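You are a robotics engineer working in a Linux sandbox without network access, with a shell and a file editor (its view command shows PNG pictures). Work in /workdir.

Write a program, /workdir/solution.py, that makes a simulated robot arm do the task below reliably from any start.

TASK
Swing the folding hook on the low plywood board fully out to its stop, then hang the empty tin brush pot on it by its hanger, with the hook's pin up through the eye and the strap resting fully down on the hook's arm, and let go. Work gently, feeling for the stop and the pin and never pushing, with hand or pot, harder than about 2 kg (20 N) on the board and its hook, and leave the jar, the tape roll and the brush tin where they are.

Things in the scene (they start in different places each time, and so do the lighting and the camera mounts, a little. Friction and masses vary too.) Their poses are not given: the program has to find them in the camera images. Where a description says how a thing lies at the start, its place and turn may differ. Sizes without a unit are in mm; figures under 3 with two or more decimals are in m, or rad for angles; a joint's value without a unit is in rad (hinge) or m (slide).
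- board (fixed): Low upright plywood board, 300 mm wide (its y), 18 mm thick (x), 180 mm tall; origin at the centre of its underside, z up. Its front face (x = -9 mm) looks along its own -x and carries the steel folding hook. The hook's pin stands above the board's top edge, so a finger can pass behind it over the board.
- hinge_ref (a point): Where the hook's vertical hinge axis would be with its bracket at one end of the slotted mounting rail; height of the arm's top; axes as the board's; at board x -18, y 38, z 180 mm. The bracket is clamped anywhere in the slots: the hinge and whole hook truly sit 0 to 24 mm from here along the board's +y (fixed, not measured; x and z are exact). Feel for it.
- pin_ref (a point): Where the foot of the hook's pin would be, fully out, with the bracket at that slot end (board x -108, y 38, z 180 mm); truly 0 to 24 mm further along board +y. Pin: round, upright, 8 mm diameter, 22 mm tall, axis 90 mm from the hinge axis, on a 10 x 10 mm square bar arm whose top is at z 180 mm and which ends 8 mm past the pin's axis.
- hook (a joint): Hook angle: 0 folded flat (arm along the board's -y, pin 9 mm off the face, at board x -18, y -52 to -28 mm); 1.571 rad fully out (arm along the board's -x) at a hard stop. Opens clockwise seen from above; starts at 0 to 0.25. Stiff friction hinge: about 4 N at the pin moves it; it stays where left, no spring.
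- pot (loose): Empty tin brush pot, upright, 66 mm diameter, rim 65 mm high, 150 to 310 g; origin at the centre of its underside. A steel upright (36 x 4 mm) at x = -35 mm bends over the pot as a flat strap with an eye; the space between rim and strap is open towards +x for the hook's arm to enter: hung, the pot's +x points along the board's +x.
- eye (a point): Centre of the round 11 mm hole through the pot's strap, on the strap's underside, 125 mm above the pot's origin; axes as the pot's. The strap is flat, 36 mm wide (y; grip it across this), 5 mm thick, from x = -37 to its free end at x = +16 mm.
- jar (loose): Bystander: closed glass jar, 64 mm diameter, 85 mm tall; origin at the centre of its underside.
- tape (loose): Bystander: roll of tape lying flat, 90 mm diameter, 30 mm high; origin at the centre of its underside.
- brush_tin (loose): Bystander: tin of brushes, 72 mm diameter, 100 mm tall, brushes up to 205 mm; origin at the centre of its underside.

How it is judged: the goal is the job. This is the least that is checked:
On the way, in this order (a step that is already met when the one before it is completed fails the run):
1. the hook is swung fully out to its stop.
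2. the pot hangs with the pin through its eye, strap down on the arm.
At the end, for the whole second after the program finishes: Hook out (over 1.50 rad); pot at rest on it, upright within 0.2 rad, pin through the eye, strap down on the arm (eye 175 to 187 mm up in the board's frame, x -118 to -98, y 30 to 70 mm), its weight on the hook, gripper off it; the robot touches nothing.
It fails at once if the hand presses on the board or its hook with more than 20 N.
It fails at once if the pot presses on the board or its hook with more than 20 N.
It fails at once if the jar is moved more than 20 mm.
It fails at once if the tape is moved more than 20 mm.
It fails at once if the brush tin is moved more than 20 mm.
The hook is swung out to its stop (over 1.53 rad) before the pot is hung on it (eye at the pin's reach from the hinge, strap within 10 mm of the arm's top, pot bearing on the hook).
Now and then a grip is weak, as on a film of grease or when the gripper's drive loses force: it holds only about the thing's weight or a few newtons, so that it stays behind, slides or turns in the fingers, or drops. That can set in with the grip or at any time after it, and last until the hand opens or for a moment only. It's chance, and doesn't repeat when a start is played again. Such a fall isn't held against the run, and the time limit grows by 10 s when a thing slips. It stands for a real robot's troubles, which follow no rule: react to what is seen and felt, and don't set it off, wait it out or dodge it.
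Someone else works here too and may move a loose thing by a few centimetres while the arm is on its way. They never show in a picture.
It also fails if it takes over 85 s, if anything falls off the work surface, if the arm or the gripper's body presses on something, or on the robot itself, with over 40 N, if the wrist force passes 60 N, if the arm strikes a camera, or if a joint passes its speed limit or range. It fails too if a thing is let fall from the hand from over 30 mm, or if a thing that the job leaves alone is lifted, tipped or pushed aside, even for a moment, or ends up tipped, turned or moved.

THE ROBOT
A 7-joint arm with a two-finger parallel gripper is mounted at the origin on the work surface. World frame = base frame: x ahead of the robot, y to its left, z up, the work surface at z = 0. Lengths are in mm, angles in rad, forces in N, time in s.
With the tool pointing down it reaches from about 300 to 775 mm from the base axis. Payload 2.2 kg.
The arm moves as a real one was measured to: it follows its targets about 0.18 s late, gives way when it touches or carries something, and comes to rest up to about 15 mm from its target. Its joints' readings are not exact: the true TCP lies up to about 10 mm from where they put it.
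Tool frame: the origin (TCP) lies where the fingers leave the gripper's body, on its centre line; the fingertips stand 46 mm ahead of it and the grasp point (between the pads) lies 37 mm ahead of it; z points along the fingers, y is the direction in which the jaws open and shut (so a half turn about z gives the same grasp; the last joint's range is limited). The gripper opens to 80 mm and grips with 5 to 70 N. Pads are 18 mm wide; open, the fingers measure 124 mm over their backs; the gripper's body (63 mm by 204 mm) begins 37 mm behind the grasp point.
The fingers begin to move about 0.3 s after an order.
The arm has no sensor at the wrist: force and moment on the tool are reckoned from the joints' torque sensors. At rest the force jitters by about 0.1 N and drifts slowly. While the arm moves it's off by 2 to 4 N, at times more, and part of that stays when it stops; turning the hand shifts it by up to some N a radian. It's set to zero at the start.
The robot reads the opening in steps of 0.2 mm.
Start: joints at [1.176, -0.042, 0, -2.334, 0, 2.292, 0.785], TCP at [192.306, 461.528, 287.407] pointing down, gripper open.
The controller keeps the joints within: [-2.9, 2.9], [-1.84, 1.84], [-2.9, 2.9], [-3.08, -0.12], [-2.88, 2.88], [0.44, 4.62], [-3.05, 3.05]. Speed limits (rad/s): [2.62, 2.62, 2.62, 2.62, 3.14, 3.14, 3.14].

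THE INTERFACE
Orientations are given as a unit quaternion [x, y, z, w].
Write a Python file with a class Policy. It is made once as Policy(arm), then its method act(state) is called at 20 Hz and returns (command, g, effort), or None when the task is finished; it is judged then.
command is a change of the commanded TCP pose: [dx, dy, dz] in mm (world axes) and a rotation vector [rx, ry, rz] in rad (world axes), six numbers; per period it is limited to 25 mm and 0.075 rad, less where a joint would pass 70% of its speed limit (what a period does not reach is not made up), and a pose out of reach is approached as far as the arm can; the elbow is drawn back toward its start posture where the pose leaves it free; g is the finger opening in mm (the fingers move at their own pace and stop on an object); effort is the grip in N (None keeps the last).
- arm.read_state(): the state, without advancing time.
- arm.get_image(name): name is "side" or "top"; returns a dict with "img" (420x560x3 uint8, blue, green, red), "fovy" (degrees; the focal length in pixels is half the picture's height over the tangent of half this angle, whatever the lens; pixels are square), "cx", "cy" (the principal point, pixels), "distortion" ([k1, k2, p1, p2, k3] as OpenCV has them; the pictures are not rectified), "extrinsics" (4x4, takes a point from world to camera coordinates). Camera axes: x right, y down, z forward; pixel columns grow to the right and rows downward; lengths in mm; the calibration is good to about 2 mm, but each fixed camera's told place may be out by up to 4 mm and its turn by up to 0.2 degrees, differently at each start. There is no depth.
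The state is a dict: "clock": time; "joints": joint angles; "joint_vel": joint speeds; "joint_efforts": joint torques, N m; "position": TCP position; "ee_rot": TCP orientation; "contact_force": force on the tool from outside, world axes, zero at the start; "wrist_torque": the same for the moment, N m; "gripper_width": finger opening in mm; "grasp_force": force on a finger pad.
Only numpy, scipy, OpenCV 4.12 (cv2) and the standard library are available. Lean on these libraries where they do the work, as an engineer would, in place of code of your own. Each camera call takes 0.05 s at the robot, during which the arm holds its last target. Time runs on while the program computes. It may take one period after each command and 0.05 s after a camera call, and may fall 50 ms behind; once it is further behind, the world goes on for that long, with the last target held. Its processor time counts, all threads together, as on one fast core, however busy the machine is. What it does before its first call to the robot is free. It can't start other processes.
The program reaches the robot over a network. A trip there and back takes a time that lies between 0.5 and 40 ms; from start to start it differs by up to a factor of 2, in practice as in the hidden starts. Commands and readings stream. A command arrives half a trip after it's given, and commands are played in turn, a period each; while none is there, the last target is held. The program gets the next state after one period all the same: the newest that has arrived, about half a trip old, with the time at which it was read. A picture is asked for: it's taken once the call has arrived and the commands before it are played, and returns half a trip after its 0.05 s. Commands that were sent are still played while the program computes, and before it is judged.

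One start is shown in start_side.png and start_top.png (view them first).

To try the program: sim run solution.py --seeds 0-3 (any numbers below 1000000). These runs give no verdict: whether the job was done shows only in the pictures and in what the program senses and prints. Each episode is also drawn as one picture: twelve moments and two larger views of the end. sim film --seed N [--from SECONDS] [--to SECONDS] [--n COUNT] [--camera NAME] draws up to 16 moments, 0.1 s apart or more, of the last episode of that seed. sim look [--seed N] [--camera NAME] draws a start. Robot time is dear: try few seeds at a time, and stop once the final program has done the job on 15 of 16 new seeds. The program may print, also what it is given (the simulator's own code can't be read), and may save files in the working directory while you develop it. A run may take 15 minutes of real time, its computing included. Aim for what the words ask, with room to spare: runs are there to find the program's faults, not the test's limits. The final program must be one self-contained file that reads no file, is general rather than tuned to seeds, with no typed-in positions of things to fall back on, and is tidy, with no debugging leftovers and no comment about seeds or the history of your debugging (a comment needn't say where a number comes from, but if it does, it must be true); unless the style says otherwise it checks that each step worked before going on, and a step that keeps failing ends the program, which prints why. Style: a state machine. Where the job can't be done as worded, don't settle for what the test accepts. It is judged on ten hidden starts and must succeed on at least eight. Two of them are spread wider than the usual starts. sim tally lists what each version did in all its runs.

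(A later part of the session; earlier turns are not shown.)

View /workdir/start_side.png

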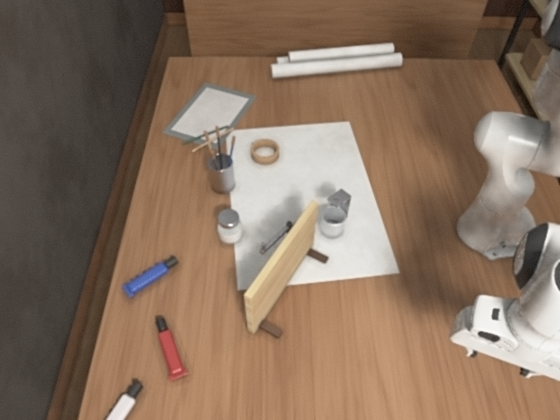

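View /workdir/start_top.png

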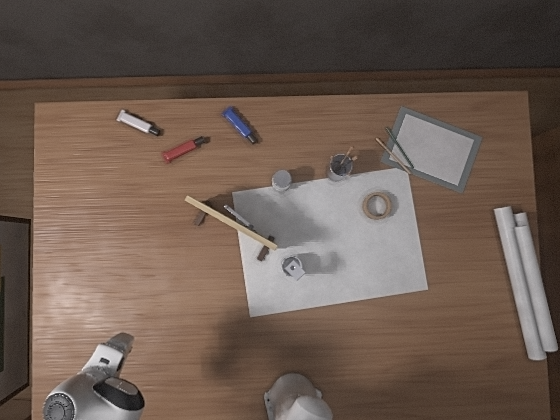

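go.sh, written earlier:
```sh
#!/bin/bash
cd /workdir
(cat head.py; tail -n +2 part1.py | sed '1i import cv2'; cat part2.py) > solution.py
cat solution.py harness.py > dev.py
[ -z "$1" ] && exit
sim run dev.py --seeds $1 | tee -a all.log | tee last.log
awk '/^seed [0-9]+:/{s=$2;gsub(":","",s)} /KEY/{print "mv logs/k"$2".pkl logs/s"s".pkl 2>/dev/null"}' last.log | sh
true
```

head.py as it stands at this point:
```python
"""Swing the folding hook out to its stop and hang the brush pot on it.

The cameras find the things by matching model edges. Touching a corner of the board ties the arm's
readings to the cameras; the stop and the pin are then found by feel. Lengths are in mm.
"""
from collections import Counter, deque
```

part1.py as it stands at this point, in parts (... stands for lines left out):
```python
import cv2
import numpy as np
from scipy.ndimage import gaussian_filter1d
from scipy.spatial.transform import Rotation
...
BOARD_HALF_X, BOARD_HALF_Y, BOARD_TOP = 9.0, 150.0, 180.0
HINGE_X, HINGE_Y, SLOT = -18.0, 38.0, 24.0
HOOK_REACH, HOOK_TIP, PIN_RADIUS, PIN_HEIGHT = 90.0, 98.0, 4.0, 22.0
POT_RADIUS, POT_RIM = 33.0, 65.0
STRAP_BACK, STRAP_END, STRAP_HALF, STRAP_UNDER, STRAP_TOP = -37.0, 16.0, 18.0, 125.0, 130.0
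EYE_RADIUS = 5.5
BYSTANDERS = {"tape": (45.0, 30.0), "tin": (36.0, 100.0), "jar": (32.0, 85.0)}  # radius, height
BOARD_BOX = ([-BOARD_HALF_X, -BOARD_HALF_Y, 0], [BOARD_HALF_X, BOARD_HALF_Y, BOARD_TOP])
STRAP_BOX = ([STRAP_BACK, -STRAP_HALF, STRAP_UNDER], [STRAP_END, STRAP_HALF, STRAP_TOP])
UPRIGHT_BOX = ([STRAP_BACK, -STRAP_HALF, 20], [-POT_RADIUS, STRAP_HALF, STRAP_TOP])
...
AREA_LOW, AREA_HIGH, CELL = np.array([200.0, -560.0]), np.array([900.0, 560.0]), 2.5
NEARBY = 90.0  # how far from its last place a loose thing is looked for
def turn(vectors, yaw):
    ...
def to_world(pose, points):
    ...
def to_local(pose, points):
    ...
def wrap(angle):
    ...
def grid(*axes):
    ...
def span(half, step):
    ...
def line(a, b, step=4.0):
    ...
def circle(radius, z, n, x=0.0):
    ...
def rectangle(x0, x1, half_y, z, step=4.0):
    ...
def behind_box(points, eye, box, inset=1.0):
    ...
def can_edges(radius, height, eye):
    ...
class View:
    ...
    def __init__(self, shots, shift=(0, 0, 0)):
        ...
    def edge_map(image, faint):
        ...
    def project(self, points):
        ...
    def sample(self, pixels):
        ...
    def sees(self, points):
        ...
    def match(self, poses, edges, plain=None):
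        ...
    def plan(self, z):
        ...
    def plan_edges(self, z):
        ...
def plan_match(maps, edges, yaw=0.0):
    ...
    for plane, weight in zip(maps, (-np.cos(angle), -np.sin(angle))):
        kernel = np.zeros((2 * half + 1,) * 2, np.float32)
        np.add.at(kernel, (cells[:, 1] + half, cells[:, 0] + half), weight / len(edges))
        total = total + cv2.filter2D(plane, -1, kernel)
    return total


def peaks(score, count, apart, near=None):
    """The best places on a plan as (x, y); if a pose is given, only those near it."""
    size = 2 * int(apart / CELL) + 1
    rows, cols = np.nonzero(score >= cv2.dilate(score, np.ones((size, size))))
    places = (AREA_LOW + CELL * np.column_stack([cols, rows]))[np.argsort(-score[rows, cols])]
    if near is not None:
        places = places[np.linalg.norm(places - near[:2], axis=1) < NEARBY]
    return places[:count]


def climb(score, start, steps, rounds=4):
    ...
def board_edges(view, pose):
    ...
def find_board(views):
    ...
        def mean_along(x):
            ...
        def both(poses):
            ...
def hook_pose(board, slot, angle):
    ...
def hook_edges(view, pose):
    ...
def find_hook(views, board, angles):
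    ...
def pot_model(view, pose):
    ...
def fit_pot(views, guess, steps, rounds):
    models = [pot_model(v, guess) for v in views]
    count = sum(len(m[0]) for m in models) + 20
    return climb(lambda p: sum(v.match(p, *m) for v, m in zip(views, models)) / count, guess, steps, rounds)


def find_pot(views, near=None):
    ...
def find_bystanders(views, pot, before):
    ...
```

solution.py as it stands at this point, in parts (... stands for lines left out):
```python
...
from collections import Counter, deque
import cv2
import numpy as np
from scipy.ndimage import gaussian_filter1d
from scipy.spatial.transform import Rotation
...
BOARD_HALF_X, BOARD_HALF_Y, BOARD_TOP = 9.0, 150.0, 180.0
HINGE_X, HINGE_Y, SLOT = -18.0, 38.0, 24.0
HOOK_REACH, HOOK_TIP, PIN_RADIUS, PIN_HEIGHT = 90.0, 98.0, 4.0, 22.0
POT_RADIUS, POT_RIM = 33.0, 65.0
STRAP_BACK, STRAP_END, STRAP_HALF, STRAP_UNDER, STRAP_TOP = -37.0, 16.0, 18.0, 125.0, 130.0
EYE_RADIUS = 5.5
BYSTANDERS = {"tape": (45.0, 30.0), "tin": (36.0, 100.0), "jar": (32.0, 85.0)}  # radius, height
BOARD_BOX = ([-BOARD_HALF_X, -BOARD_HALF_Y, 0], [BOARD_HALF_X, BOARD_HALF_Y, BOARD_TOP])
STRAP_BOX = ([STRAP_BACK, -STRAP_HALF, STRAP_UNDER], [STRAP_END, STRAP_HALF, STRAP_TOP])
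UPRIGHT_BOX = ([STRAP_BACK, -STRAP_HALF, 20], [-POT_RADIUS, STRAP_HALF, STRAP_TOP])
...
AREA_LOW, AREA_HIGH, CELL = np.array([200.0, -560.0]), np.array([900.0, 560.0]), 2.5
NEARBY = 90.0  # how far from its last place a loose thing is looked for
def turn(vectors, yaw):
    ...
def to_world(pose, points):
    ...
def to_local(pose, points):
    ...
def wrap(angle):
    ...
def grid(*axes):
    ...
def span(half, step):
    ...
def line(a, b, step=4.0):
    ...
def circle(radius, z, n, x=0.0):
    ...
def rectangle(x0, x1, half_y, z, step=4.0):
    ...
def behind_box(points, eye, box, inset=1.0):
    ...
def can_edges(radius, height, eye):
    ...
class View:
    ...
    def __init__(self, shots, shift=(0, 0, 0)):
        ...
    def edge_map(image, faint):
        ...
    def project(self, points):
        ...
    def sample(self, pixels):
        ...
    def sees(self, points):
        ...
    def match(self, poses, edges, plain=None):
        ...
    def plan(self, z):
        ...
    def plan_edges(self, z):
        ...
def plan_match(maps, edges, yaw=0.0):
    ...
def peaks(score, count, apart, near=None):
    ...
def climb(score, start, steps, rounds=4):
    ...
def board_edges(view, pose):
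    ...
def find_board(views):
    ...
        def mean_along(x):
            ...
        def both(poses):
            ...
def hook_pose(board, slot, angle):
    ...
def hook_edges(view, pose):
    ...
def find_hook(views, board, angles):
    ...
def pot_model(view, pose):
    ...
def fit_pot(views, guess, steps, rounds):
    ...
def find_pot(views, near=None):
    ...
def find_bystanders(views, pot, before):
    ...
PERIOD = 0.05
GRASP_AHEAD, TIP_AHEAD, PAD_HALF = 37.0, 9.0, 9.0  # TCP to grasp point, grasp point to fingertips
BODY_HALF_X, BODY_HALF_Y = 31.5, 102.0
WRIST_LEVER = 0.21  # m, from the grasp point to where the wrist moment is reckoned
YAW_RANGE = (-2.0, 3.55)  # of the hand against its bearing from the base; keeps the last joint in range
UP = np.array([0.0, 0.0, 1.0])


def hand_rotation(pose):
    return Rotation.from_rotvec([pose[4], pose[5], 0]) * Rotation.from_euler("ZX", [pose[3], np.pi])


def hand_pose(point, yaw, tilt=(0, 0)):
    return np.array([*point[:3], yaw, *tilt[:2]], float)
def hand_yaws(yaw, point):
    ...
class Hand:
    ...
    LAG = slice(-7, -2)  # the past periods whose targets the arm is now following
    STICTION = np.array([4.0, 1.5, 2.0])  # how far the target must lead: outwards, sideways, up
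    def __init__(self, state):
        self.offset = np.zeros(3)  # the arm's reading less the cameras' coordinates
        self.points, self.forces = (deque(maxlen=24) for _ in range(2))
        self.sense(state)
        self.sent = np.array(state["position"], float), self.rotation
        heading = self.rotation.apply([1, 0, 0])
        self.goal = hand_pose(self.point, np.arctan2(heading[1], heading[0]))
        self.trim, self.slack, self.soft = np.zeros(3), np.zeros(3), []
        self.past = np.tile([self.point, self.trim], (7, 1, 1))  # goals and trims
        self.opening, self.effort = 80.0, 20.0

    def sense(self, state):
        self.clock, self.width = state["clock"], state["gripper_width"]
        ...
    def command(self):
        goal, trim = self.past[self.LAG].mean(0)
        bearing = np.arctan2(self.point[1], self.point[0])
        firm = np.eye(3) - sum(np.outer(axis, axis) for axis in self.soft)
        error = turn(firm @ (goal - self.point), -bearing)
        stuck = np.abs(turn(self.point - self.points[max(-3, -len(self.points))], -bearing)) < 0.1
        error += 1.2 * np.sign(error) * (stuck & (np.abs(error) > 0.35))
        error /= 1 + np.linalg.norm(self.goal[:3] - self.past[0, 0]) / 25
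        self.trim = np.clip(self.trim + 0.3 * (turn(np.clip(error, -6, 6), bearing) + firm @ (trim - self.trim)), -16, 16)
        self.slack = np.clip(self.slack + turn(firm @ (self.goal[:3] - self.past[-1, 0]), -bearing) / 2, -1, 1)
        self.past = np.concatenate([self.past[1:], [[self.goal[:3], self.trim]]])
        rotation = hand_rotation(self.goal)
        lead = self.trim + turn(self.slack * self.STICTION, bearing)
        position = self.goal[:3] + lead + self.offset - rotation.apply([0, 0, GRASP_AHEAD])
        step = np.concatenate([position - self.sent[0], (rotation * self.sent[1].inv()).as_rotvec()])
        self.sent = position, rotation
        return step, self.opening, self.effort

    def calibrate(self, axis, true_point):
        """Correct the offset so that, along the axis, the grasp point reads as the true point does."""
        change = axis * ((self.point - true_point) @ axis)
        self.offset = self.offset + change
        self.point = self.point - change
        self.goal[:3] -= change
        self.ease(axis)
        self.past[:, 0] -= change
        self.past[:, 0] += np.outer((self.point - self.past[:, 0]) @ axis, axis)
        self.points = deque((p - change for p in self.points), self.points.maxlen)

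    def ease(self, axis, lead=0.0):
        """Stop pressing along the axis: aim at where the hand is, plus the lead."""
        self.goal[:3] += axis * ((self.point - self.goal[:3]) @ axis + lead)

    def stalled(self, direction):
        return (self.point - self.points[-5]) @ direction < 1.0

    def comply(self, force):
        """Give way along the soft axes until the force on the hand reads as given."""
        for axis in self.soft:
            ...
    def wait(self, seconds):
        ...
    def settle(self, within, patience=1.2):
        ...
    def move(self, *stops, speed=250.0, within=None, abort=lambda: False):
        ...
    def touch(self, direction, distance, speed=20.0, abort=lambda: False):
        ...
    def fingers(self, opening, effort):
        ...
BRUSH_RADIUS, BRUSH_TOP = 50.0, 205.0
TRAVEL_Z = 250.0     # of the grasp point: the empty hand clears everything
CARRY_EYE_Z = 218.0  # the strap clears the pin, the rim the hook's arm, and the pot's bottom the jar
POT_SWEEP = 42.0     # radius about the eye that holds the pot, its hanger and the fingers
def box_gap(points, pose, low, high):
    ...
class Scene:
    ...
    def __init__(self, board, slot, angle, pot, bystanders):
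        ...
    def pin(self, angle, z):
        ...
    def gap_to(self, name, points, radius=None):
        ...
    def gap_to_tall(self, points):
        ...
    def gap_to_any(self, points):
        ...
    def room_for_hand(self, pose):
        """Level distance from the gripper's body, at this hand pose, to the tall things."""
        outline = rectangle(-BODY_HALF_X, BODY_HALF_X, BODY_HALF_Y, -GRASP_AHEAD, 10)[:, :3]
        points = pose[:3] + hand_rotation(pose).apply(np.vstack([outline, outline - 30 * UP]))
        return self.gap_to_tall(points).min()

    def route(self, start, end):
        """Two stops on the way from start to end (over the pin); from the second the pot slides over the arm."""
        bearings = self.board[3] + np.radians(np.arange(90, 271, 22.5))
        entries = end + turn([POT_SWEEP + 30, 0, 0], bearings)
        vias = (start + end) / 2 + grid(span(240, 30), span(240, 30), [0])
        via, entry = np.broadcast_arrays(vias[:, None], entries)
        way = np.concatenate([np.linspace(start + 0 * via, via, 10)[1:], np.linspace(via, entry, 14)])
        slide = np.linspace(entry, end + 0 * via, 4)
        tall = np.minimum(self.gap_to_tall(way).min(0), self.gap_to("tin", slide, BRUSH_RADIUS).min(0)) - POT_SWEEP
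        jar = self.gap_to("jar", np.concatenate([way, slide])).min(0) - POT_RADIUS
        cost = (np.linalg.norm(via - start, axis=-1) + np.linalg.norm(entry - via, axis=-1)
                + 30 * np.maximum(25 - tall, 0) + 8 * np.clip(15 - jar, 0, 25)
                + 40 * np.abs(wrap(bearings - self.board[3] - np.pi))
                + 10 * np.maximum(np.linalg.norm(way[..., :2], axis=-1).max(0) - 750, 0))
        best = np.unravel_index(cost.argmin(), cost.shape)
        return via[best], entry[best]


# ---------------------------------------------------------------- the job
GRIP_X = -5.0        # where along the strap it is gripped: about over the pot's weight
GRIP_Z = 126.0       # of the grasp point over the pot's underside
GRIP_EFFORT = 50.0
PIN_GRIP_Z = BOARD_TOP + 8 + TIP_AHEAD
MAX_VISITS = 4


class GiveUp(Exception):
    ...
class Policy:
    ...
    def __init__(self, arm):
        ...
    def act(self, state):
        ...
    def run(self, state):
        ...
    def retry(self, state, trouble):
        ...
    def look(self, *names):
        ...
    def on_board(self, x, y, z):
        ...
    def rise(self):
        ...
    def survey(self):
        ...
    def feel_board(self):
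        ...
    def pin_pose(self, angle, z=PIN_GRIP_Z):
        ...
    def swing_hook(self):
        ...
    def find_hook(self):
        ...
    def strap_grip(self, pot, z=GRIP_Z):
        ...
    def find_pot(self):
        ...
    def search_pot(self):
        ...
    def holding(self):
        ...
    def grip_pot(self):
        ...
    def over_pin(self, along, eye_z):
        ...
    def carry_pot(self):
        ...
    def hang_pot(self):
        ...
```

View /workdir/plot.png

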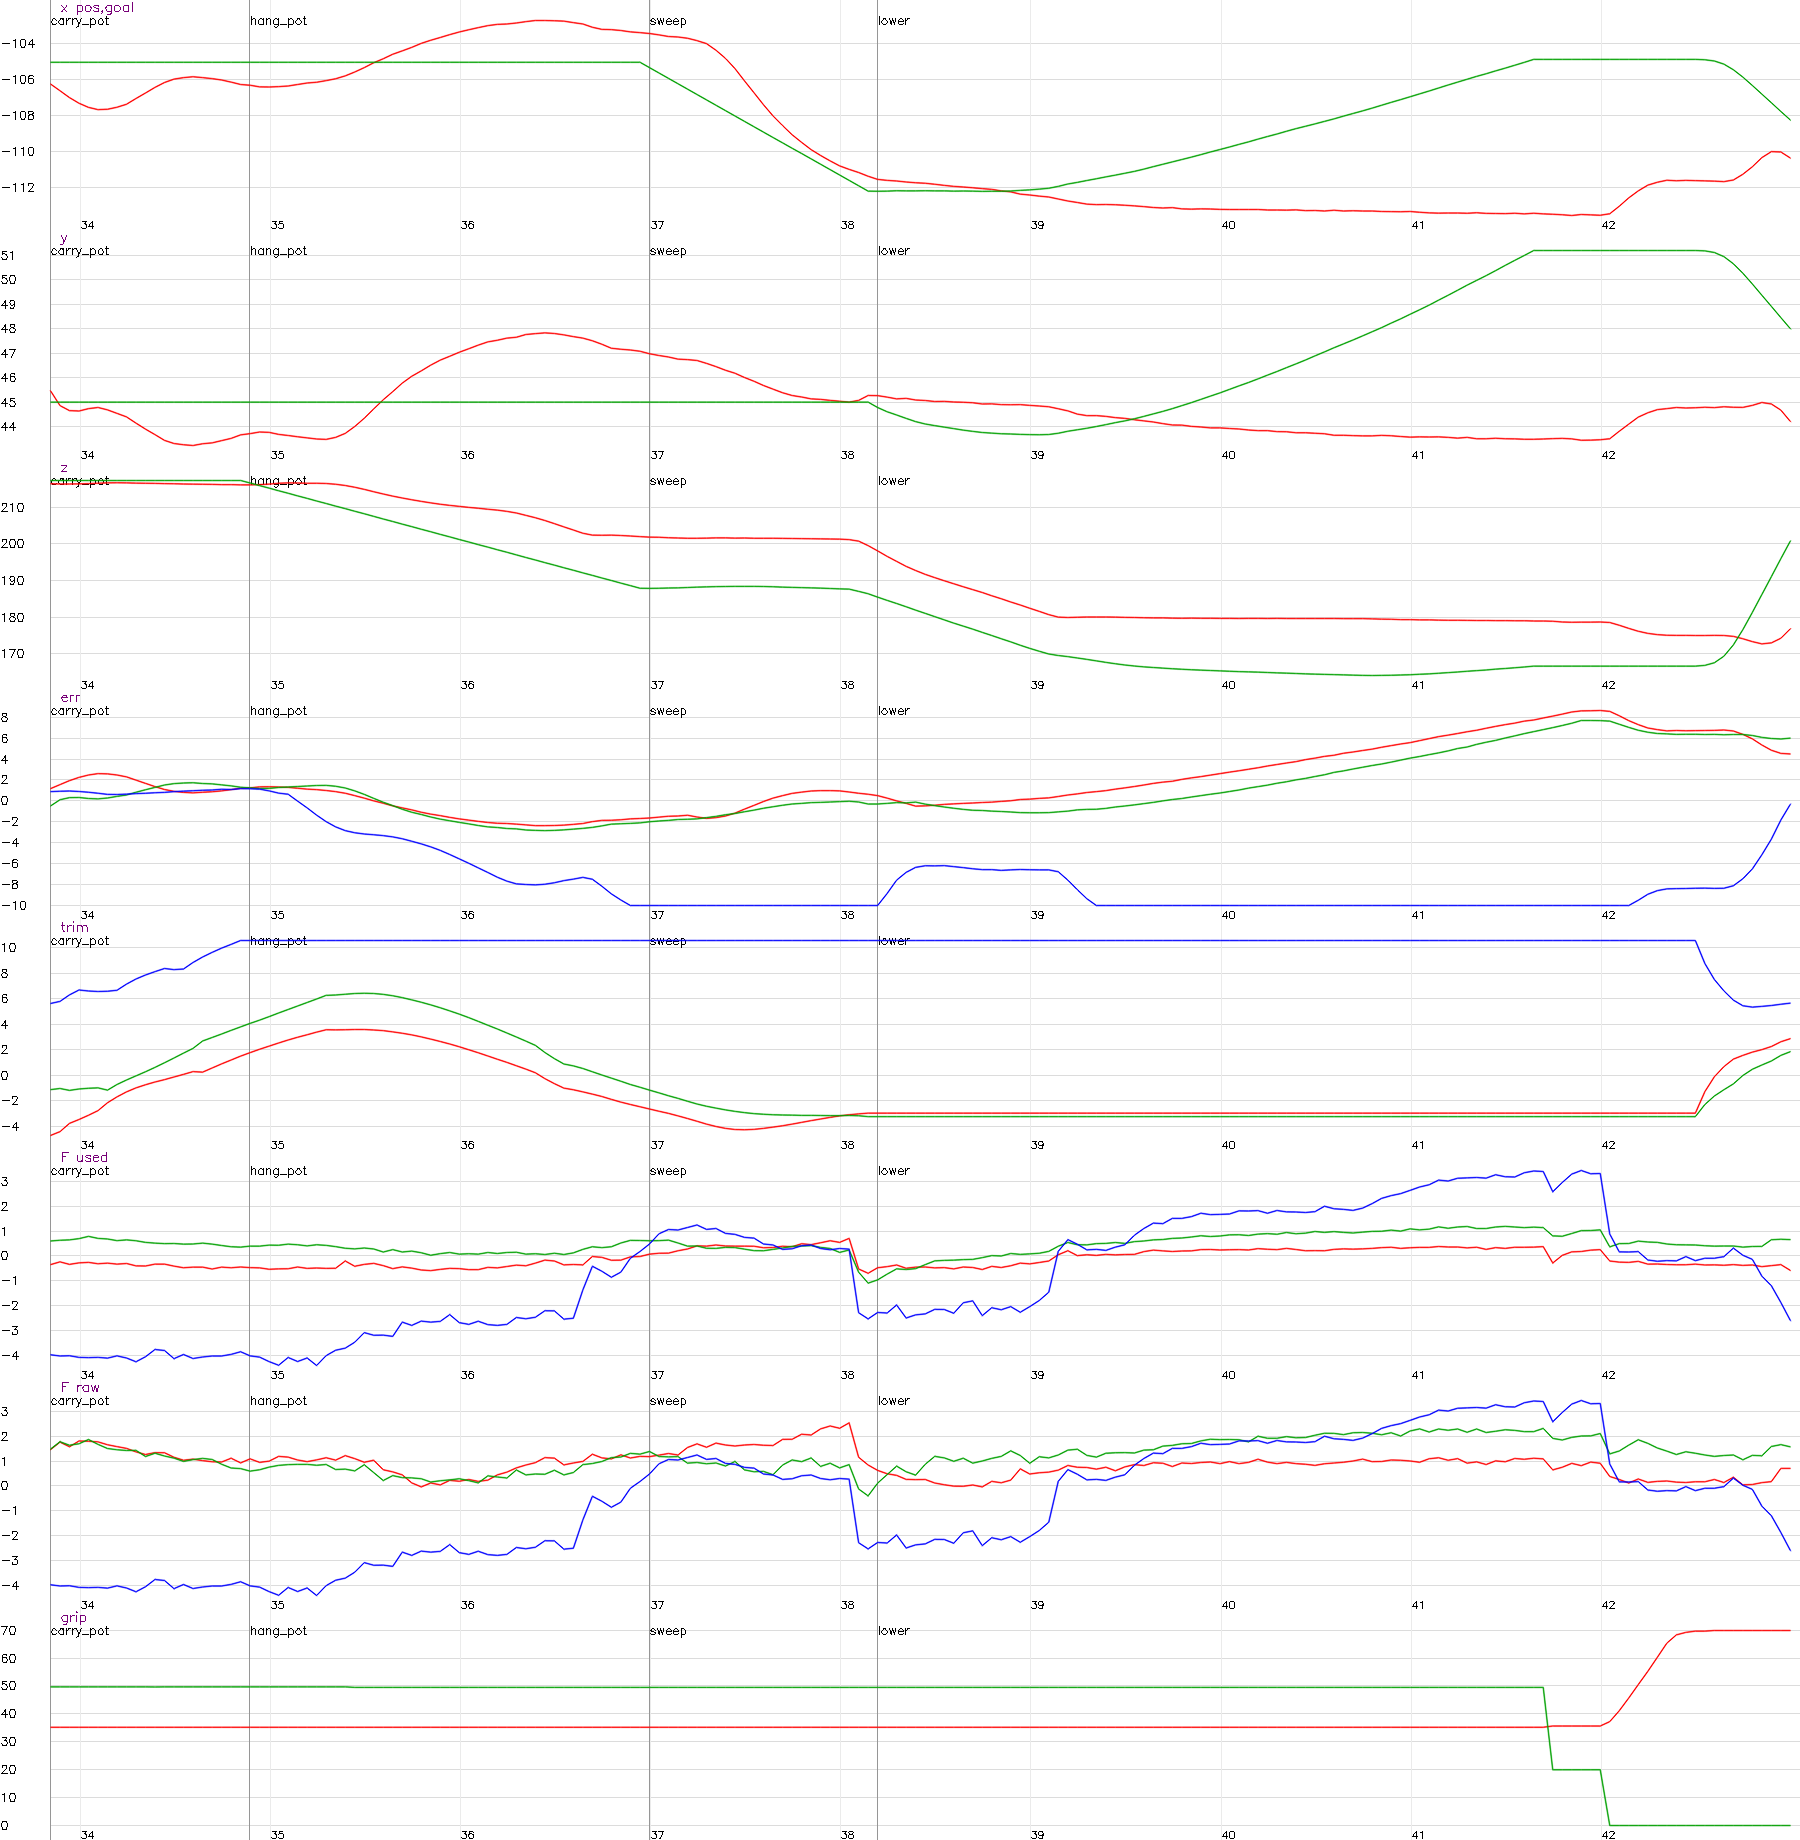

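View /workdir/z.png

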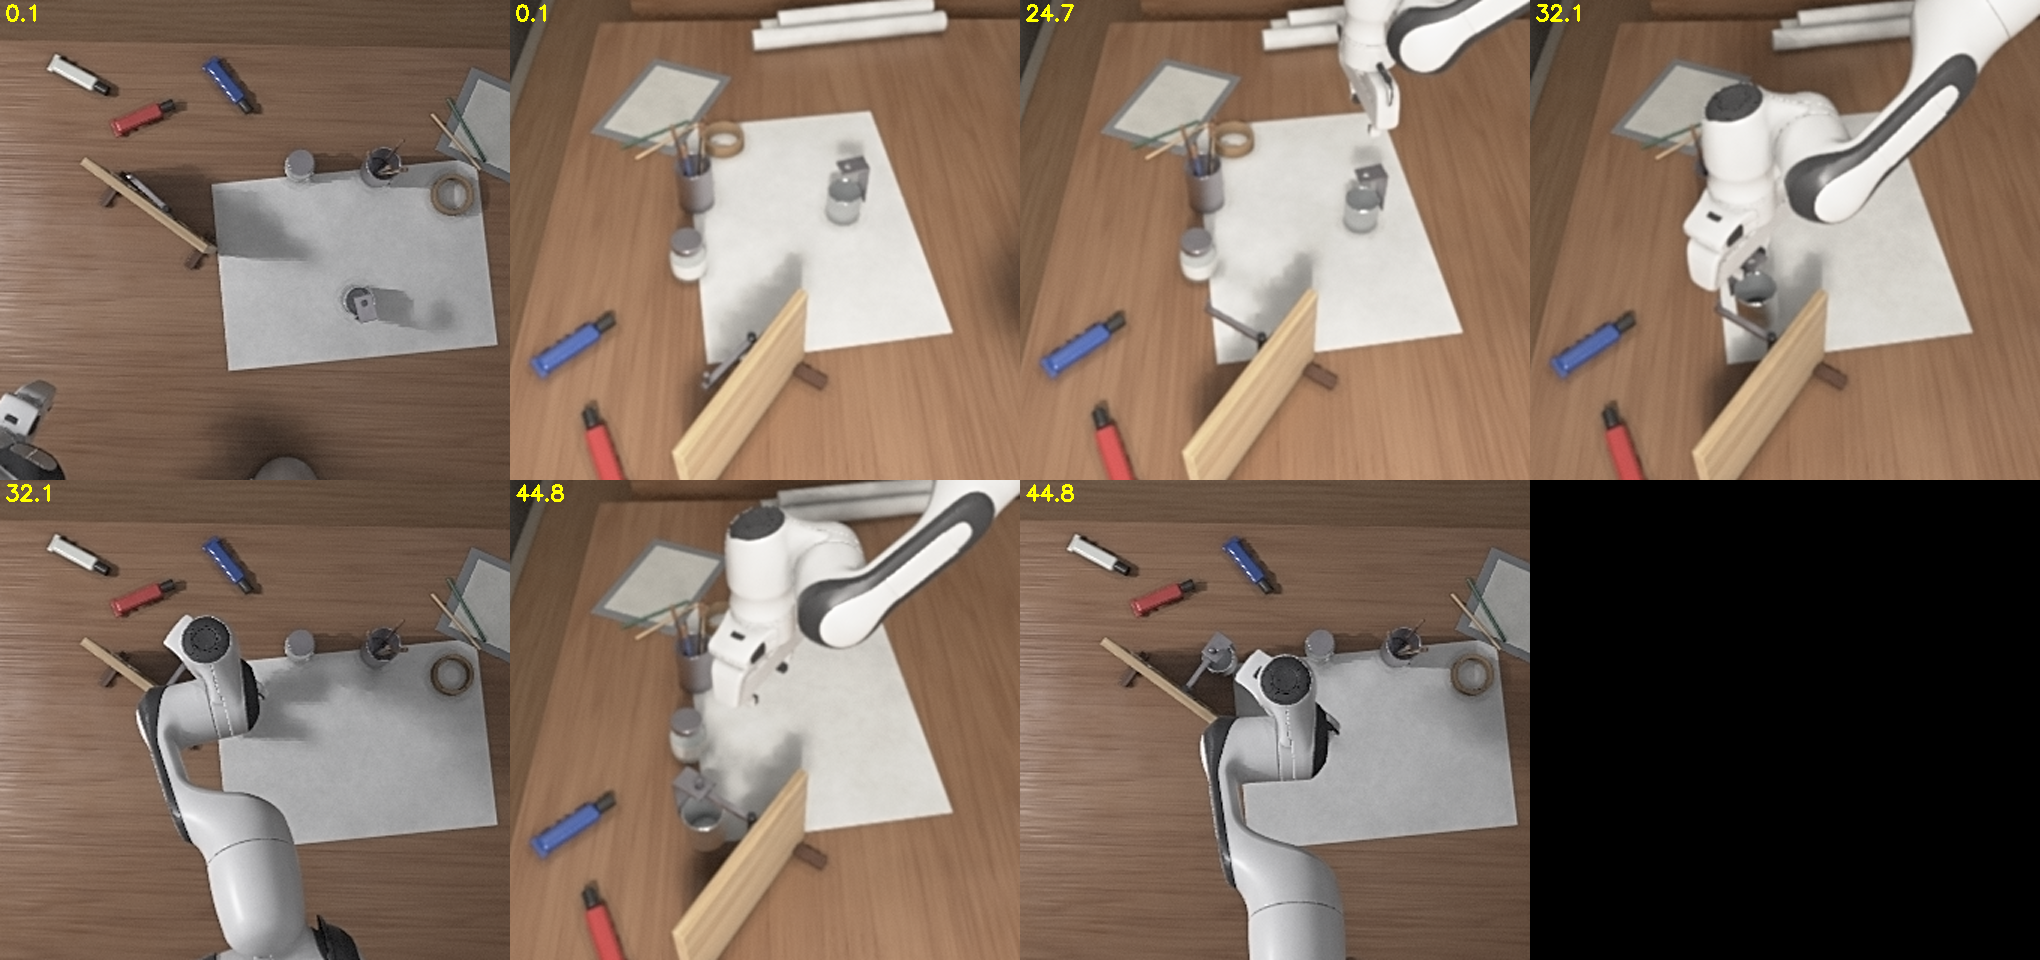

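```bash
cd /workdir; python3 - <<'E'
s=open('part2.py').read()
def rep(a,b,c=1):
    global s
    assert s.count(a)>=1,a
    s=s.replace(a,b)
def between(a,b,new):
    global s
    i=s.index(a);j=s.index(b,i) if b else len(s);s=s[:i]+new+s[j:]
between("        self.trim = np.clip(self.trim + 0.3","    def calibrate",'''        change = 0.3 * (turn(np.clip(error, -6, 6), bearing) + firm @ (trim - self.trim))
        if np.linalg.norm(self.force) < 9 or change @ self.force > 0:  # never wind up against an obstacle
            self.trim = np.clip(self.trim + change, -30, 30)
        self.slack = np.clip(self.slack + turn(firm @ (self.goal[:3] - self.past[-1, 0]), -bearing) / 2, -1, 1)
        self.past = np.concatenate([self.past[1:], [[self.goal[:3], self.trim]]])

        rotation = hand_rotation(self.goal)
        lead = self.trim + turn(self.slack * self.STICTION, bearing)
        shift = limit(self.goal[:3] + lead + self.offset - rotation.apply([0, 0, GRASP_AHEAD]) - self.sent[0], 22)
        spin = limit((rotation * self.sent[1].inv()).as_rotvec(), 0.07)
        self.sent = self.sent[0] + shift, Rotation.from_rotvec(spin) * self.sent[1]
        return np.concatenate([shift, spin]), self.opening, self.effort

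''')
rep('''def hand_rotation(pose):''','''def limit(vector, size):
    return vector * size / max(np.linalg.norm(vector), size)


def hand_rotation(pose):''')
rep("        self.opening, self.effort = 80.0, 20.0\n\n    def sense","        self.opening, self.effort = 80.0, 20.0\n        self.free_force = self.force  # the reading shortly before the last touch\n\n    def sense")
between("    def ease(","    def stalled",'''    def ease(self, axis):
        """Stop pressing along the axis: aim at where the hand is."""
        self.goal[:3] += axis * ((self.point - self.goal[:3]) @ axis)

''')
rep("+ 40 * np.abs(wrap","+ 120 * np.abs(wrap")
rep('''np.vstack([outline, outline - 30 * UP]))''','''np.vstack([outline, outline - 30 * UP, [[0, -55, 0], [0, 55, 0]]]))''')
between("GRIP_X = -5.0",None,'''GRIP_X, GRIP_Z = -5.0, 127.0  # the grasp point in the pot's frame: on the strap, about over the weight
GRIP_EFFORT = 50.0
PIN_GRIP_Z = BOARD_TOP + 8 + TIP_AHEAD
ENOUGH_ROOM = 8.0
# Where the pin's tip is led over the strap, as (along the strap, across it) from the expected eye.
SEARCH = np.array([(-8, 0), (8, 0), (8, 3), (-10, 3), (-10, -3), (8, -3), (8, -6), (-10, -6), (-10, 6), (8, 6)], float)
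MAX_VISITS = 5


class GiveUp(Exception):
    """The job cannot go on; the message says why."""


class Policy:
    """A state machine. A state is a generator that yields once per period and returns the next state.

    survey > feel_board > swing_hook > view_pot > grip_pot > carry_pot > feel_pin > seek_eye > seat_pot
    > test_seat > let_go > check_job. The other states make room or recover, and lead back into this chain.
    """

    def __init__(self, arm):
        self.arm = arm
        self.hand = Hand(arm.read_state())
        self.home = self.hand.goal.copy()
        self.shifts = {"top": np.zeros(3), "side": np.zeros(3)}  # corrections of the cameras' places
        self.scene = None
        self.visits, self.trouble = Counter(), ""
        self.machine = self.run(self.survey)

    def act(self, state):
        self.hand.sense(state)
        try:
            next(self.machine)
        except StopIteration:
            return None
        return self.hand.command()

    def run(self, state):
        try:
            while state:
                self.state = state.__name__
                self.visits[self.state] += 1
                if self.visits[self.state] > MAX_VISITS:
                    raise GiveUp(f"{self.state} was tried {MAX_VISITS} times; last trouble: {self.trouble}")
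                state = yield from state()
            print("done: the pot hangs on the open hook")
        except GiveUp as why:
            print("stopped:", why)

    def retry(self, state, trouble):
        self.trouble = trouble
        print(f"{self.hand.clock:.1f} s: {trouble}")
        return state

    def look(self, *names):
        views = [View([self.arm.get_image(name) for _ in range(2)], self.shifts[name]) for name in names]
        if self.scene:
            for view in views:
                view.blockers = [(self.scene.board, BOARD_BOX)]
        return views

    def on_board(self, x, y, z):
        return to_world(self.scene.board, [x, y, z])

    def rise(self):
        yield from self.hand.move([*self.hand.point[:2], TRAVEL_Z], speed=130)

    def stand_aside(self):
        yield from self.rise()
        yield from self.hand.move(self.home, speed=380, within=15)

    # ---- the board and its hook
    def survey(self):
        """Find everything, and shift the two cameras so that they agree on the board."""
        yield
        views = self.look("top", "side")
        score, poses = find_board(views)
        if score < 0.55:
            return self.retry(self.survey, "the board is not seen")
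        board = poses.mean(0)
        for name, view, pose in zip(("top", "side"), views, poses):
            self.shifts[name] = self.shifts[name] + (board - pose)[:3]
            view.eye = view.eye + (board - pose)[:3]
            view.blockers = [(board, BOARD_BOX)]
        (score, slot, angle), half_turn = max(
            (find_hook(views, board + [0, 0, 0, t], np.arange(0, 0.4, 0.02)), t) for t in (0, np.pi))
        if score < 0.4:
            return self.retry(self.survey, "the hook is not seen")
        pot, score = find_pot(views)
        if score < 0.4:
            return self.retry(self.survey, "the pot is not seen")
        board[3] += half_turn
        self.scene = Scene(board, slot, angle, pot, find_bystanders(views, pot, {}))
        self.ahead, self.across = turn(np.eye(3)[:2], board[3])  # the board's x and y
        self.hook_yaw = min(hand_yaws(board[3], board), key=lambda y: abs(y + np.pi / 4 - self.home[3]))
        return self.feel_board

    def feel_board(self):
        """Touch the top, the end and the back of a corner of the board, to tie the arm's readings to it."""
        hand = self.hand
        hand.opening, hand.effort = 0.0, 20.0
        x, y, top = (0, 12, -12)[(self.visits["feel_board"] - 1) % 3], BOARD_HALF_Y - 20, BOARD_TOP + TIP_AHEAD
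        yield from hand.move(hand_pose(self.on_board(x, y, top + 38), self.hook_yaw + np.pi / 2), speed=330)
        yield from hand.move(self.on_board(x, y, top + 18), speed=60, within=4)
        if not (yield from hand.touch(-UP, 32, speed=16)):
            yield from self.rise()
            return self.retry(self.feel_board, "the board's top is not felt")
        hand.calibrate(UP, self.on_board(0, 0, top))

        end, low = BOARD_HALF_Y + PAD_HALF, top - 12
        yield from hand.move(self.on_board(x, y, top + 12), self.on_board(x, end + 21, top + 12),
                             self.on_board(x, end + 21, low), speed=100, within=4)
        if not (yield from hand.touch(-self.across, 40)):
            yield from self.rise()
            return self.retry(self.feel_board, "the board's end is not felt")
        hand.calibrate(self.across, self.on_board(0, end, 0))

        hand.opening = 66.0
        yield from hand.move(self.on_board(x, end + 8, low), speed=60)
        yield from hand.wait(0.6)
        yield from hand.move(self.on_board(x - 3, y + 5, low), speed=80, within=5)
        if not (yield from hand.touch(-self.ahead, 40)):
            yield from self.rise()
            return self.retry(self.feel_board, "the board's back is not felt")
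        hand.calibrate(self.ahead, self.on_board(BOARD_HALF_X - hand.width / 2, 0, 0))
        yield from hand.move(self.on_board(-10, y, low + 8), self.on_board(-10, y, top + 42), speed=120)
        if np.linalg.norm(hand.offset) > 22:
            hand.offset = np.zeros(3)
            return self.retry(self.feel_board, "the board is not felt where it is seen")
        return self.swing_hook

    def pin_pose(self, angle, z=PIN_GRIP_Z):
        """The hand's pose about the pin, jaws along its way; leaning outwards at the edge of the reach."""
        point = self.scene.pin(angle, z)
        reach = np.linalg.norm(point[:2])
        lean = np.clip((reach - 745) / 200, 0, 0.35) * np.cross(point, UP) / reach
        return hand_pose(point, self.hook_yaw + np.pi / 2 - angle, lean)

    def swing_hook(self):
        """Take the pin loosely between the pads, lead it round until the stop is felt, and note where that is."""
        hand, scene = self.hand, self.scene
        hand.opening, hand.effort = 36.0, 15.0
        angle = scene.angle
        yield from hand.move(self.pin_pose(angle, PIN_GRIP_Z + 33), speed=220, within=5)
        free = hand.force
        if not (yield from hand.move(self.pin_pose(angle), speed=45, within=2.5, abort=lambda: hand.force[2] - free[2] > 6)):
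            return self.retry(self.search_hook, "the fingers came down on the hook")
        free = hand.force
        yield from hand.fingers(2 * PIN_RADIUS + 3, 15.0)
        for tick in count():
            angle += min(8 + 4 * tick, 45, max(16, 150 * (1.6 - angle))) * PERIOD / HOOK_REACH
            on_arc = min(angle, np.pi / 2)
            way = turn([0, -1, 0], hook_pose(scene.board, scene.slot, on_arc)[3])
            hand.goal = self.pin_pose(on_arc)
            hand.goal[:3] += way * HOOK_REACH * (angle - on_arc)
            hand.soft = [way] if angle > 1.4 else []
            yield
            stopped = (free - hand.force) @ way > 8 and hand.stalled(way)
            if stopped or angle > np.pi / 2 + 0.4 or np.linalg.norm(hand.force - free) > 13:
                break
        hand.soft, hand.opening = [self.across], 0.0
        for _ in range(20):
            hand.comply(free - 1.5 * self.across)
            yield
        held = abs(hand.width - 2 * PIN_RADIUS) < 2.5
        felt_slot = to_local(scene.board, hand.point)[1] - HINGE_Y
        print("DBG stop", stopped, hand.width, felt_slot, scene.slot, to_local(scene.board, hand.point), hand.offset)
        hand.opening = 44.0
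        yield from hand.wait(0.55)
        if not (stopped and held and abs(felt_slot - scene.slot) < 9):
            return self.retry(self.search_hook, "the hook did not come to its stop")
        scene.slot, scene.angle = felt_slot, np.pi / 2
        yield from self.rise()
        return self.view_pot

    def search_hook(self):
        """Get out of the cameras' way and see where the hook was left."""
        yield from self.stand_aside()
        score, slot, angle = find_hook(self.look("top", "side"), self.scene.board, np.linspace(0, np.pi / 2, 80))
        if score < 0.35:
            return self.retry(self.search_hook, "the hook is not seen")
        self.scene.slot, self.scene.angle = slot, angle
        return self.swing_hook

    # ---- fetching the pot
    def strap_grip(self, pot):
        """The grip across the strap that needs least turning of the wrist, and the hand's yaw when hanging."""
        point, board = to_world(pot, [GRIP_X, 0, GRIP_Z]), self.scene.board
        pairs = [(grip, hang) for grip in hand_yaws(pot[3], point) for hang in hand_yaws(board[3], board)
                 if abs(wrap(grip - pot[3] - hang + board[3])) < 1]
        grip, hang = min(pairs, key=lambda p: abs(p[0] - self.hand.goal[3]) + abs(p[1] - p[0]))
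        return hand_pose(point, grip), hang

    def view_pot(self):
        """Hover over the pot and look again, as it or a bystander may have been moved."""
        hand, scene = self.hand, self.scene
        hand.opening = 80.0
        hover = self.strap_grip(scene.pot)[0]
        hover[2] = TRAVEL_Z
        yield from hand.move(hover, speed=300, within=8)
        views = self.look("side")
        pot, score = find_pot(views, scene.pot)
        print("DBG pot", scene.pot, pot, score)
        if score < 0.45:
            return self.retry(self.search_pot, "the pot is not seen under the hand")
        scene.pot, scene.bystanders = pot, find_bystanders(views, pot, scene.bystanders)
        for name in scene.bystanders:
            if BYSTANDERS[name][1] > BOARD_TOP - STRAP_UNDER and scene.gap_to(name, scene.pin(np.pi / 2, 0)) < POT_RADIUS - 4:
                raise GiveUp(f"the {name} stands where the pot has to hang, and must not be moved")
        print("DBG room", scene.room_for_hand(self.strap_grip(pot)[0]))
        return self.grip_pot if scene.room_for_hand(self.strap_grip(pot)[0]) > ENOUGH_ROOM else self.shift_pot

    def search_pot(self):
        """Get out of the cameras' way and look for the pot everywhere."""
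        yield from self.hand.fingers(80.0, 20.0)
        yield from self.stand_aside()
        views = self.look("top", "side")
        if self.hangs(views):
            return None
        pot, score = find_pot(views)
        print("DBG search", pot, score)
        if score < 0.45:
            return self.retry(self.search_pot, "no standing pot is seen")
        self.scene.pot = pot
        return self.view_pot

    def lost(self):
        return abs(self.hand.width - self.grip_width) > 4

    def take(self, pose, width):
        """Come down on the hanger and close; False, with the hand open and up again, if it is not caught."""
        hand = self.hand
        yield from hand.move([*pose[:2], TRAVEL_Z, *pose[3:]], speed=150)
        free = hand.force[2]
        bumped = lambda: hand.force[2] - free > 7
        self.grip_width = width
        if ((yield from hand.move(pose[:3] + 30 * UP, speed=130, within=4, abort=bumped))
                and (yield from hand.move(pose, speed=50, within=1.5, abort=bumped))):
            hand.soft = list(np.eye(3))
            yield from hand.fingers(0.0, GRIP_EFFORT)
            print("DBG grip", hand.width, hand.point - pose[:3])
            if not self.lost():
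                return True
            yield from hand.fingers(80.0, 20.0)
        yield from self.rise()
        return False

    def put_down(self):
        """Lower the pot until the work surface is felt, and leave it there."""
        hand = self.hand
        yield from hand.move([*hand.goal[:2], GRIP_Z + 14], speed=90, within=4, abort=self.lost)
        yield from hand.touch(-UP, 28, abort=self.lost)
        hand.ease(UP)
        yield from hand.fingers(80.0, 20.0)
        yield from self.rise()

    def shift_pot(self):
        """The hand does not fit beside the board or the brushes: take the pot another way and move it clear."""
        hand, scene = self.hand, self.scene
        point, grips = to_world(scene.pot, [(STRAP_BACK + STRAP_END) / 2, 0, GRIP_Z]), []
        for quarter, width in ((0, 2 * STRAP_HALF), (np.pi / 2, STRAP_END - STRAP_BACK)):
            yaw = min(hand_yaws(scene.pot[3] + quarter, point), key=lambda y: abs(y - hand.goal[3]))
            grips += [(hand_pose(point, yaw, turn([0, tilt, 0], yaw)), width) for tilt in span(0.6, 0.3)]
        pose, width = max(grips, key=lambda g: min(scene.room_for_hand(g[0]), 20) - 10 * np.linalg.norm(g[0][4:]))
        room, gap = scene.room_for_hand(pose), scene.gap_to_any(scene.pot[:3])
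        print("DBG shift", pose, width, room, gap)
        if room <= 0:
            raise GiveUp("there is no room for the hand at the pot")
        proper = self.strap_grip(scene.pot)[0]

        def clear(step):
            way = np.linspace(0 * step, step, 7)[1:]
            return (scene.room_for_hand(proper + np.pad(step, (0, 3))) > ENOUGH_ROOM + 14
                    and 340 < np.linalg.norm((point + step)[:2]) < 750
                    and scene.gap_to_any(scene.pot[:3] + way).min() > min(gap, POT_SWEEP + 10)
                    and all(scene.room_for_hand(pose + np.pad(w, (0, 3))) > min(room, 15) for w in way))
        step = next(filter(clear, sorted(grid(span(135, 15), span(135, 15), [0]), key=np.linalg.norm)), None)
        if step is None:
            raise GiveUp("there is no free place to move the pot to")
        if not (yield from self.take(pose, width)):
            return self.retry(self.view_pot, "the hanger is not between the fingers")
        lifted = pose[:3] + 14 * UP
        if not (yield from hand.move(lifted, lifted + step, speed=80, abort=self.lost)):
            return self.retry(self.search_pot, "the pot slipped out of the fingers")
        yield from self.put_down()
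        scene.pot = scene.pot + np.append(step, 0)
        return self.view_pot

    def grip_pot(self):
        pose, self.hang_yaw = self.strap_grip(self.scene.pot)
        if not (yield from self.take(pose, 2 * STRAP_HALF)):
            return self.retry(self.view_pot, "the strap is not between the fingers")
        self.grip_z = self.hand.point[2] - STRAP_UNDER  # of the grasp point over the eye
        return self.carry_pot

    def over_pin(self, spot, eye_z=CARRY_EYE_Z):
        """The grasp point that puts this spot of the strap over the pin."""
        pin = self.scene.pin(np.pi / 2, eye_z + self.grip_z)
        return pin + self.ahead * (GRIP_X - spot[0]) - self.across * spot[1]

    def carry_pot(self):
        """Bring the pot round the obstacles and slide its strap over the pin."""
        hand = self.hand
        end = self.over_pin(SEARCH[0])
        start = np.append(hand.goal[:2], end[2])
        via, entry = self.scene.route(start, end)
        first, second = np.linalg.norm(via - start), np.linalg.norm(entry - via)
        yaws = np.interp([0, first, first + second], [0, first + second], [hand.goal[3], self.hang_yaw])
        self.way = [hand_pose(point, yaw) for point, yaw in zip((start, via, entry), yaws)]
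        if not ((yield from hand.move(start, speed=120, abort=self.lost))
                and (yield from hand.move(*self.way[1:], speed=200, within=5, abort=self.lost))):
            return self.retry(self.search_pot, "the pot slipped out of the fingers")
        free = hand.force
        bumped = lambda: self.lost() or np.linalg.norm((hand.force - free)[:2]) > 3
        if not (yield from hand.move(end, speed=55, within=1.5, abort=bumped)):
            return self.retry(self.take_back, "the hanger did not pass over the pin")
        return self.feel_pin

    def take_back(self):
        """Return the pot to where it stood, for a fresh grip."""
        hand = self.hand
        if not self.lost():
            yield from hand.move([*hand.point[:2], self.way[-1][2]], speed=50, within=4, abort=self.lost)
        if not self.lost():
            yield from hand.move(self.way[-1], speed=80, abort=self.lost)
        if not self.lost():
            yield from hand.move(*self.way[-2::-1], speed=200, abort=self.lost)
        if self.lost():
            return self.retry(self.search_pot, "the pot slipped out of the fingers")
        yield from self.put_down()
        return self.view_pot

    # ---- hanging it
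    def feel_pin(self):
        """Lower the strap onto the pin's tip."""
        hand = self.hand
        if not (yield from hand.touch(-UP, 50, speed=15, abort=self.lost)):
            return self.retry(self.take_back, "the pin is not felt")
        print("DBG land", to_local(self.scene.board, hand.point), hand.point[2] - self.grip_z, self.hang_yaw - self.hook_yaw)
        self.search = chain.from_iterable(
            np.linspace(a, b, round(np.linalg.norm(b - a) / (6 * PERIOD))) for a, b in zip(SEARCH, SEARCH[1:]))
        at_once = hand.point[2] - self.grip_z < BOARD_TOP + 8
        return self.test_seat if at_once else self.seek_eye

    def seek_eye(self):
        """Slide the strap lightly over the pin's tip until it sinks."""
        hand = self.hand
        hand.soft, self.tip_z = [UP], hand.point[2]
        for spot in self.search:
            hand.goal[:2] = self.over_pin(spot)[:2]
            hand.comply(hand.free_force + 3.5 * UP)
            yield
            if self.lost():
                return self.retry(self.search_pot, "the pot slipped out of the fingers")
            if hand.point[2] < self.tip_z - 3 or np.linalg.norm((hand.force - hand.free_force)[:2]) > 3:
                print("DBG sink", spot, to_local(self.scene.board, hand.point), hand.force - hand.free_force)
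                return self.seat_pot
        return self.retry(self.take_back, "the eye is not found")

    def seat_pot(self):
        """Let the pin guide the strap down until it rests."""
        hand = self.hand
        hand.soft = list(np.eye(3))
        for tick in range(80):
            hand.comply(hand.free_force + 5.5 * UP)
            yield
            resting = hand.force[2] - hand.free_force[2] > 3.5 and hand.points[-9][2] - hand.point[2] < 0.8
            if self.lost() or tick > 8 and resting:
                break
        print("DBG seat", to_local(self.scene.board, hand.point), self.tip_z - hand.point[2])
        if self.tip_z - hand.point[2] < PIN_HEIGHT - 5:
            return self.retry(self.seek_eye, "the strap did not go down the pin")
        return self.test_seat

    def test_seat(self):
        """Tug outwards, which only a pin in the eye resists, and press the hook to its stop once more."""
        hand = self.hand
        hand.soft, start = list(np.eye(3)), hand.point
        for _ in range(40):
            hand.comply(hand.free_force + 4.5 * self.ahead - 6.5 * self.across + 3 * UP)
            yield
            pull, give = hand.force - hand.free_force, (start - hand.point) @ self.ahead
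            caught = pull @ self.ahead > 3 and pull @ self.across < -5
            if caught or give > 7 or self.lost():
                break
        print("DBG tug", caught, pull @ self.ahead, pull @ self.across, pull[2], to_local(self.scene.board, hand.point), give)
        if not caught:
            return self.retry(self.take_back, "the pin is not in the eye")
        return self.let_go

    def let_go(self):
        hand = self.hand
        for _ in range(14):
            hand.comply(hand.free_force + 3 * UP)
            yield
        yield from hand.fingers(70.0, GRIP_EFFORT)
        yield from self.rise()
        return self.check_job

    def hangs(self, views):
        """Whether the pot is seen hanging from the pin of the open hook."""
        hung = np.append(self.scene.pin(np.pi / 2, BOARD_TOP - STRAP_UNDER), self.scene.board[3])
        pose, score = fit_pot(views, hung, (2, 2, 0, 0.1), 3)
        print("DBG hangs", to_local(self.scene.board, pose[:3]), self.scene.slot + 38, wrap(pose[3] - hung[3]), score)
        return score > 0.35

    def check_job(self):
        yield from self.hand.move(self.hand.goal[:3] + 190 * self.across, within=8)
        if not self.hangs(self.look("top", "side")):
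            return self.retry(self.search_pot, "the pot is not seen on the hook")
        return None
''')
open('part2.py','w').write(s)
E
sed -i 's/^from collections import Counter, deque/&\nfrom itertools import chain, count/' head.py
sed -i 's/def peaks(score, count, apart/def peaks(score, most, apart/; s/return places\[:count\]/return places[:most]/; s/    count = sum(len(m\[0\])/    total = sum(len(m[0])/; s/) \/ count, guess/) \/ total, guess/' part1.py
time ./go.sh 12,14,5,0 || true
```

```text
seed 12: ran (46.13 s, 0.92 s of it while the program computed)
  peaks (forces smoothed over 0.04 s; joint_speed as a share of its limit): {'wrist_N': 16.5, 'joint_speed': 0.46}
  printed:
    DBG stop True 7.099 15.636864285438342 9.0 [-108.55   53.64  198.11] [ 3.94 -5.67  3.94]
    DBG pot [ 598.5  -203.      0.      0.64] [ 599.75 -204.75    0.      0.61] 0.730658270917563
    DBG room 26.179115019248513
    DBG grip 35.495 [ 0.31  0.2  -0.59]
    DBG land [-103.96   55.94  203.38] 201.96368169223905 3.141592653589793
    DBG sink [4.62 0.  ] [-116.17   53.28  202.59] [ 3.   -0.6   3.43]
    DBG seat [-120.44   51.12  202.08] 1.2978978950237092
    42.6 s: the strap did not go down the pin
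    DBG sink [5.23 0.  ] [-121.35   50.39  201.96] [3.25 0.13 5.67]
    DBG seat [-121.36   50.49  201.83] 0.24607407937725156
    43.2 s: the strap did not go down the pin
    DBG sink [5.54 0.  ] [-121.35   50.5   201.84] [3.17 0.03 5.82]
    DBG seat [-121.31   50.47  201.87] -0.03942978546979248
    43.7 s: the strap did not go down the pin
    DBG sink [5.85 0.  ] [-121.34   50.48  201.89] [ 3.17 -0.15  5.68]
    DBG seat [-121.32   50.45  201.94] -0.07245034745170642
    44.3 s: the strap did not go down the pin
    DBG sink [6.15 0.  ] [-121.32   50.45  201.97] [3.14 0.09 5.11]
    DBG seat [-121.35   50.47  201.94] 0.003406097258249474
    44.8 s: the strap did not go down the pin
    stopped: seek_eye was tried 5 times; last trouble: the strap did not go down the pin
    KEY 11465 survey 0.0 feel_board 0.1 swing_hook 12.7 view_pot 23.7 grip_pot 26.0 carry_pot 31.3 feel_pin 37.9 seek_eye 40.0 seat_pot 42.1 seek_eye 42.6 seat_pot 42.7 seek_eye 43.2 seat_pot 43.2 seek_eye 43.7 seat_pot 43.8 seek_eye 44.3 seat_pot 44.3 seek_eye 44.8
seed 14: ran (59.09 s, 1.23 s of it while the program computed)
  peaks (forces smoothed over 0.04 s; joint_speed as a share of its limit): {'wrist_N': 11.21, 'joint_speed': 0.48}
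  printed:
    DBG stop True 7.099 20.380925856688734 15.0 [-109.07   58.38  197.58] [ 6.04 -4.88  3.37]
    DBG pot [ 605.75 -173.75    0.      5.34] [ 605.75 -174.25    0.      5.32] 0.648694661480425
    DBG room -48.45755177448444
    DBG shift [ 599.73 -165.65  127.      0.61    0.      0.  ] 53.0 21.8603416933762 53.93086644495946
    DBG grip 52.212 [ 1.   -0.31  0.83]
    DBG pot [ 545.75 -219.25    0.      5.32] [ 544.75 -218.5     0.      5.36] 0.7784386343123146
    DBG room 26.230695528557675
    DBG grip 35.266 [-0.04 -1.13 -1.52]
    DBG land [-104.8    58.55  202.  ] 201.51216568446213 0.0
    DBG sink [2.15 0.  ] [-113.78   58.49  198.17] [ 0.77  0.56 -0.43]
    DBG seat [-116.29   56.86  178.87] 23.125407753081163
    DBG tug True 4.187194329443377 -5.044698963381797 2.91568856287574 [-116.46   58.86  178.91] 0.16503425456137943
    DBG hangs [-107.57   56.36   55.  ] 58.380925856688734 -0.07500000000000018 0.7177031651686177
    done: the pot hangs on the open hook
    KEY 3270 survey 0.0 feel_board 0.1 swing_hook 12.8 view_pot 23.2 shift_pot 25.2 view_pot 36.0 grip_pot 37.9 carry_pot 41.8 feel_pin 47.3 seek_eye 49.0 seat_pot 50.7 test_seat 52.3 let_go 53.8 check_job 56.3
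seed 5: ran (63.18 s, 1.18 s of it while the program computed)
  peaks (forces smoothed over 0.04 s; joint_speed as a share of its limit): {'wrist_N': 8.48, 'joint_speed': 0.36}
  printed:
    DBG stop True 7.099 4.231130998681188 0.0 [-109.99   42.23  197.28] [ 7.45 -3.2   3.81]
    DBG pot [ 573.75 -104.75    0.      6.06] [ 573.   -106.75    0.      6.07] 0.7951768140256598
    DBG room 47.235820976468005
    DBG grip 35.266 [ 0.31 -0.1  -1.51]
    33.3 s: the hanger did not pass over the pin
    DBG pot [ 573.   -106.75    0.      6.07] [ 573.25 -104.25    0.      6.08] 0.786048650486211
    DBG room 46.05772354549704
    DBG grip 35.266 [ 0.64 -0.2  -0.13]
    DBG land [-104.99   42.18  203.59] 201.72044046646656 3.141592653589793
    DBG sink [0.31 0.  ] [-111.78   42.88  199.97] [ 0.15 -0.77  1.27]
    DBG seat [-113.27   40.94  181.19] 22.401266927414724
    DBG tug True 3.7297937336476914 -5.310629350211098 3.130924225776079 [-114.76   43.27  180.86] 1.489868885584415
    DBG hangs [-110.1    43.01   55.  ] 42.23113099868119 0.02499999999999991 0.40916796169722514
    done: the pot hangs on the open hook
    KEY 23694 survey 0.0 feel_board 0.1 swing_hook 13.4 view_pot 23.6 grip_pot 25.0 carry_pot 28.8 take_back 33.3 view_pot 41.8 grip_pot 42.4 carry_pot 46.7 feel_pin 52.1 seek_eye 53.8 seat_pot 55.2 test_seat 56.6 let_go 57.9 check_job 60.3
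seed 0: ran (45.03 s, 0.94 s of it while the program computed)
  peaks (forces smoothed over 0.04 s; joint_speed as a share of its limit): {'wrist_N': 12.8, 'joint_speed': 0.42}
  printed:
    DBG stop True 7.099 25.386454039127024 20.0 [-109.52   63.39  197.9 ] [ 4.51 -5.91  3.68]
    DBG pot [620.75  26.     0.     3.91] [621.    26.25   0.     3.9 ] 0.5669837178163526
    DBG room 69.39520568530165
    DBG grip 35.266 [-0.02 -0.41 -1.49]
    DBG land [-105.11   63.4   202.23] 201.7203899427297 0.0
    DBG sink [6.46 0.  ] [-117.18   62.75  197.93] [0.92 1.17 0.33]
    DBG seat [-118.56   60.85  179.68] 22.553745321402147
    DBG tug True 4.184551104324493 -5.2850768505203325 3.099347454554958 [-118.85   62.51  179.47] 0.29434469312320155
    DBG hangs [-109.08   59.74   55.  ] 63.386454039127024 -0.125 0.6093191071034172
    done: the pot hangs on the open hook
    KEY 16717 survey 0.0 feel_board 0.1 swing_hook 12.8 view_pot 22.8 grip_pot 24.8 carry_pot 28.7 feel_pin 33.1 seek_eye 34.8 seat_pot 37.2 test_seat 38.5 let_go 39.7 check_job 42.2
seed 0 drawn, picture: /workdir/pics/film_25_0.png
seed 5 drawn, picture: /workdir/pics/film_25_5.png
seed 12 drawn, picture: /workdir/pics/film_25_12.png
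seed 14 drawn, picture: /workdir/pics/film_25_14.png
4 run

real	1m32.381s
user	0m0.090s
sys	0m0.070s
```

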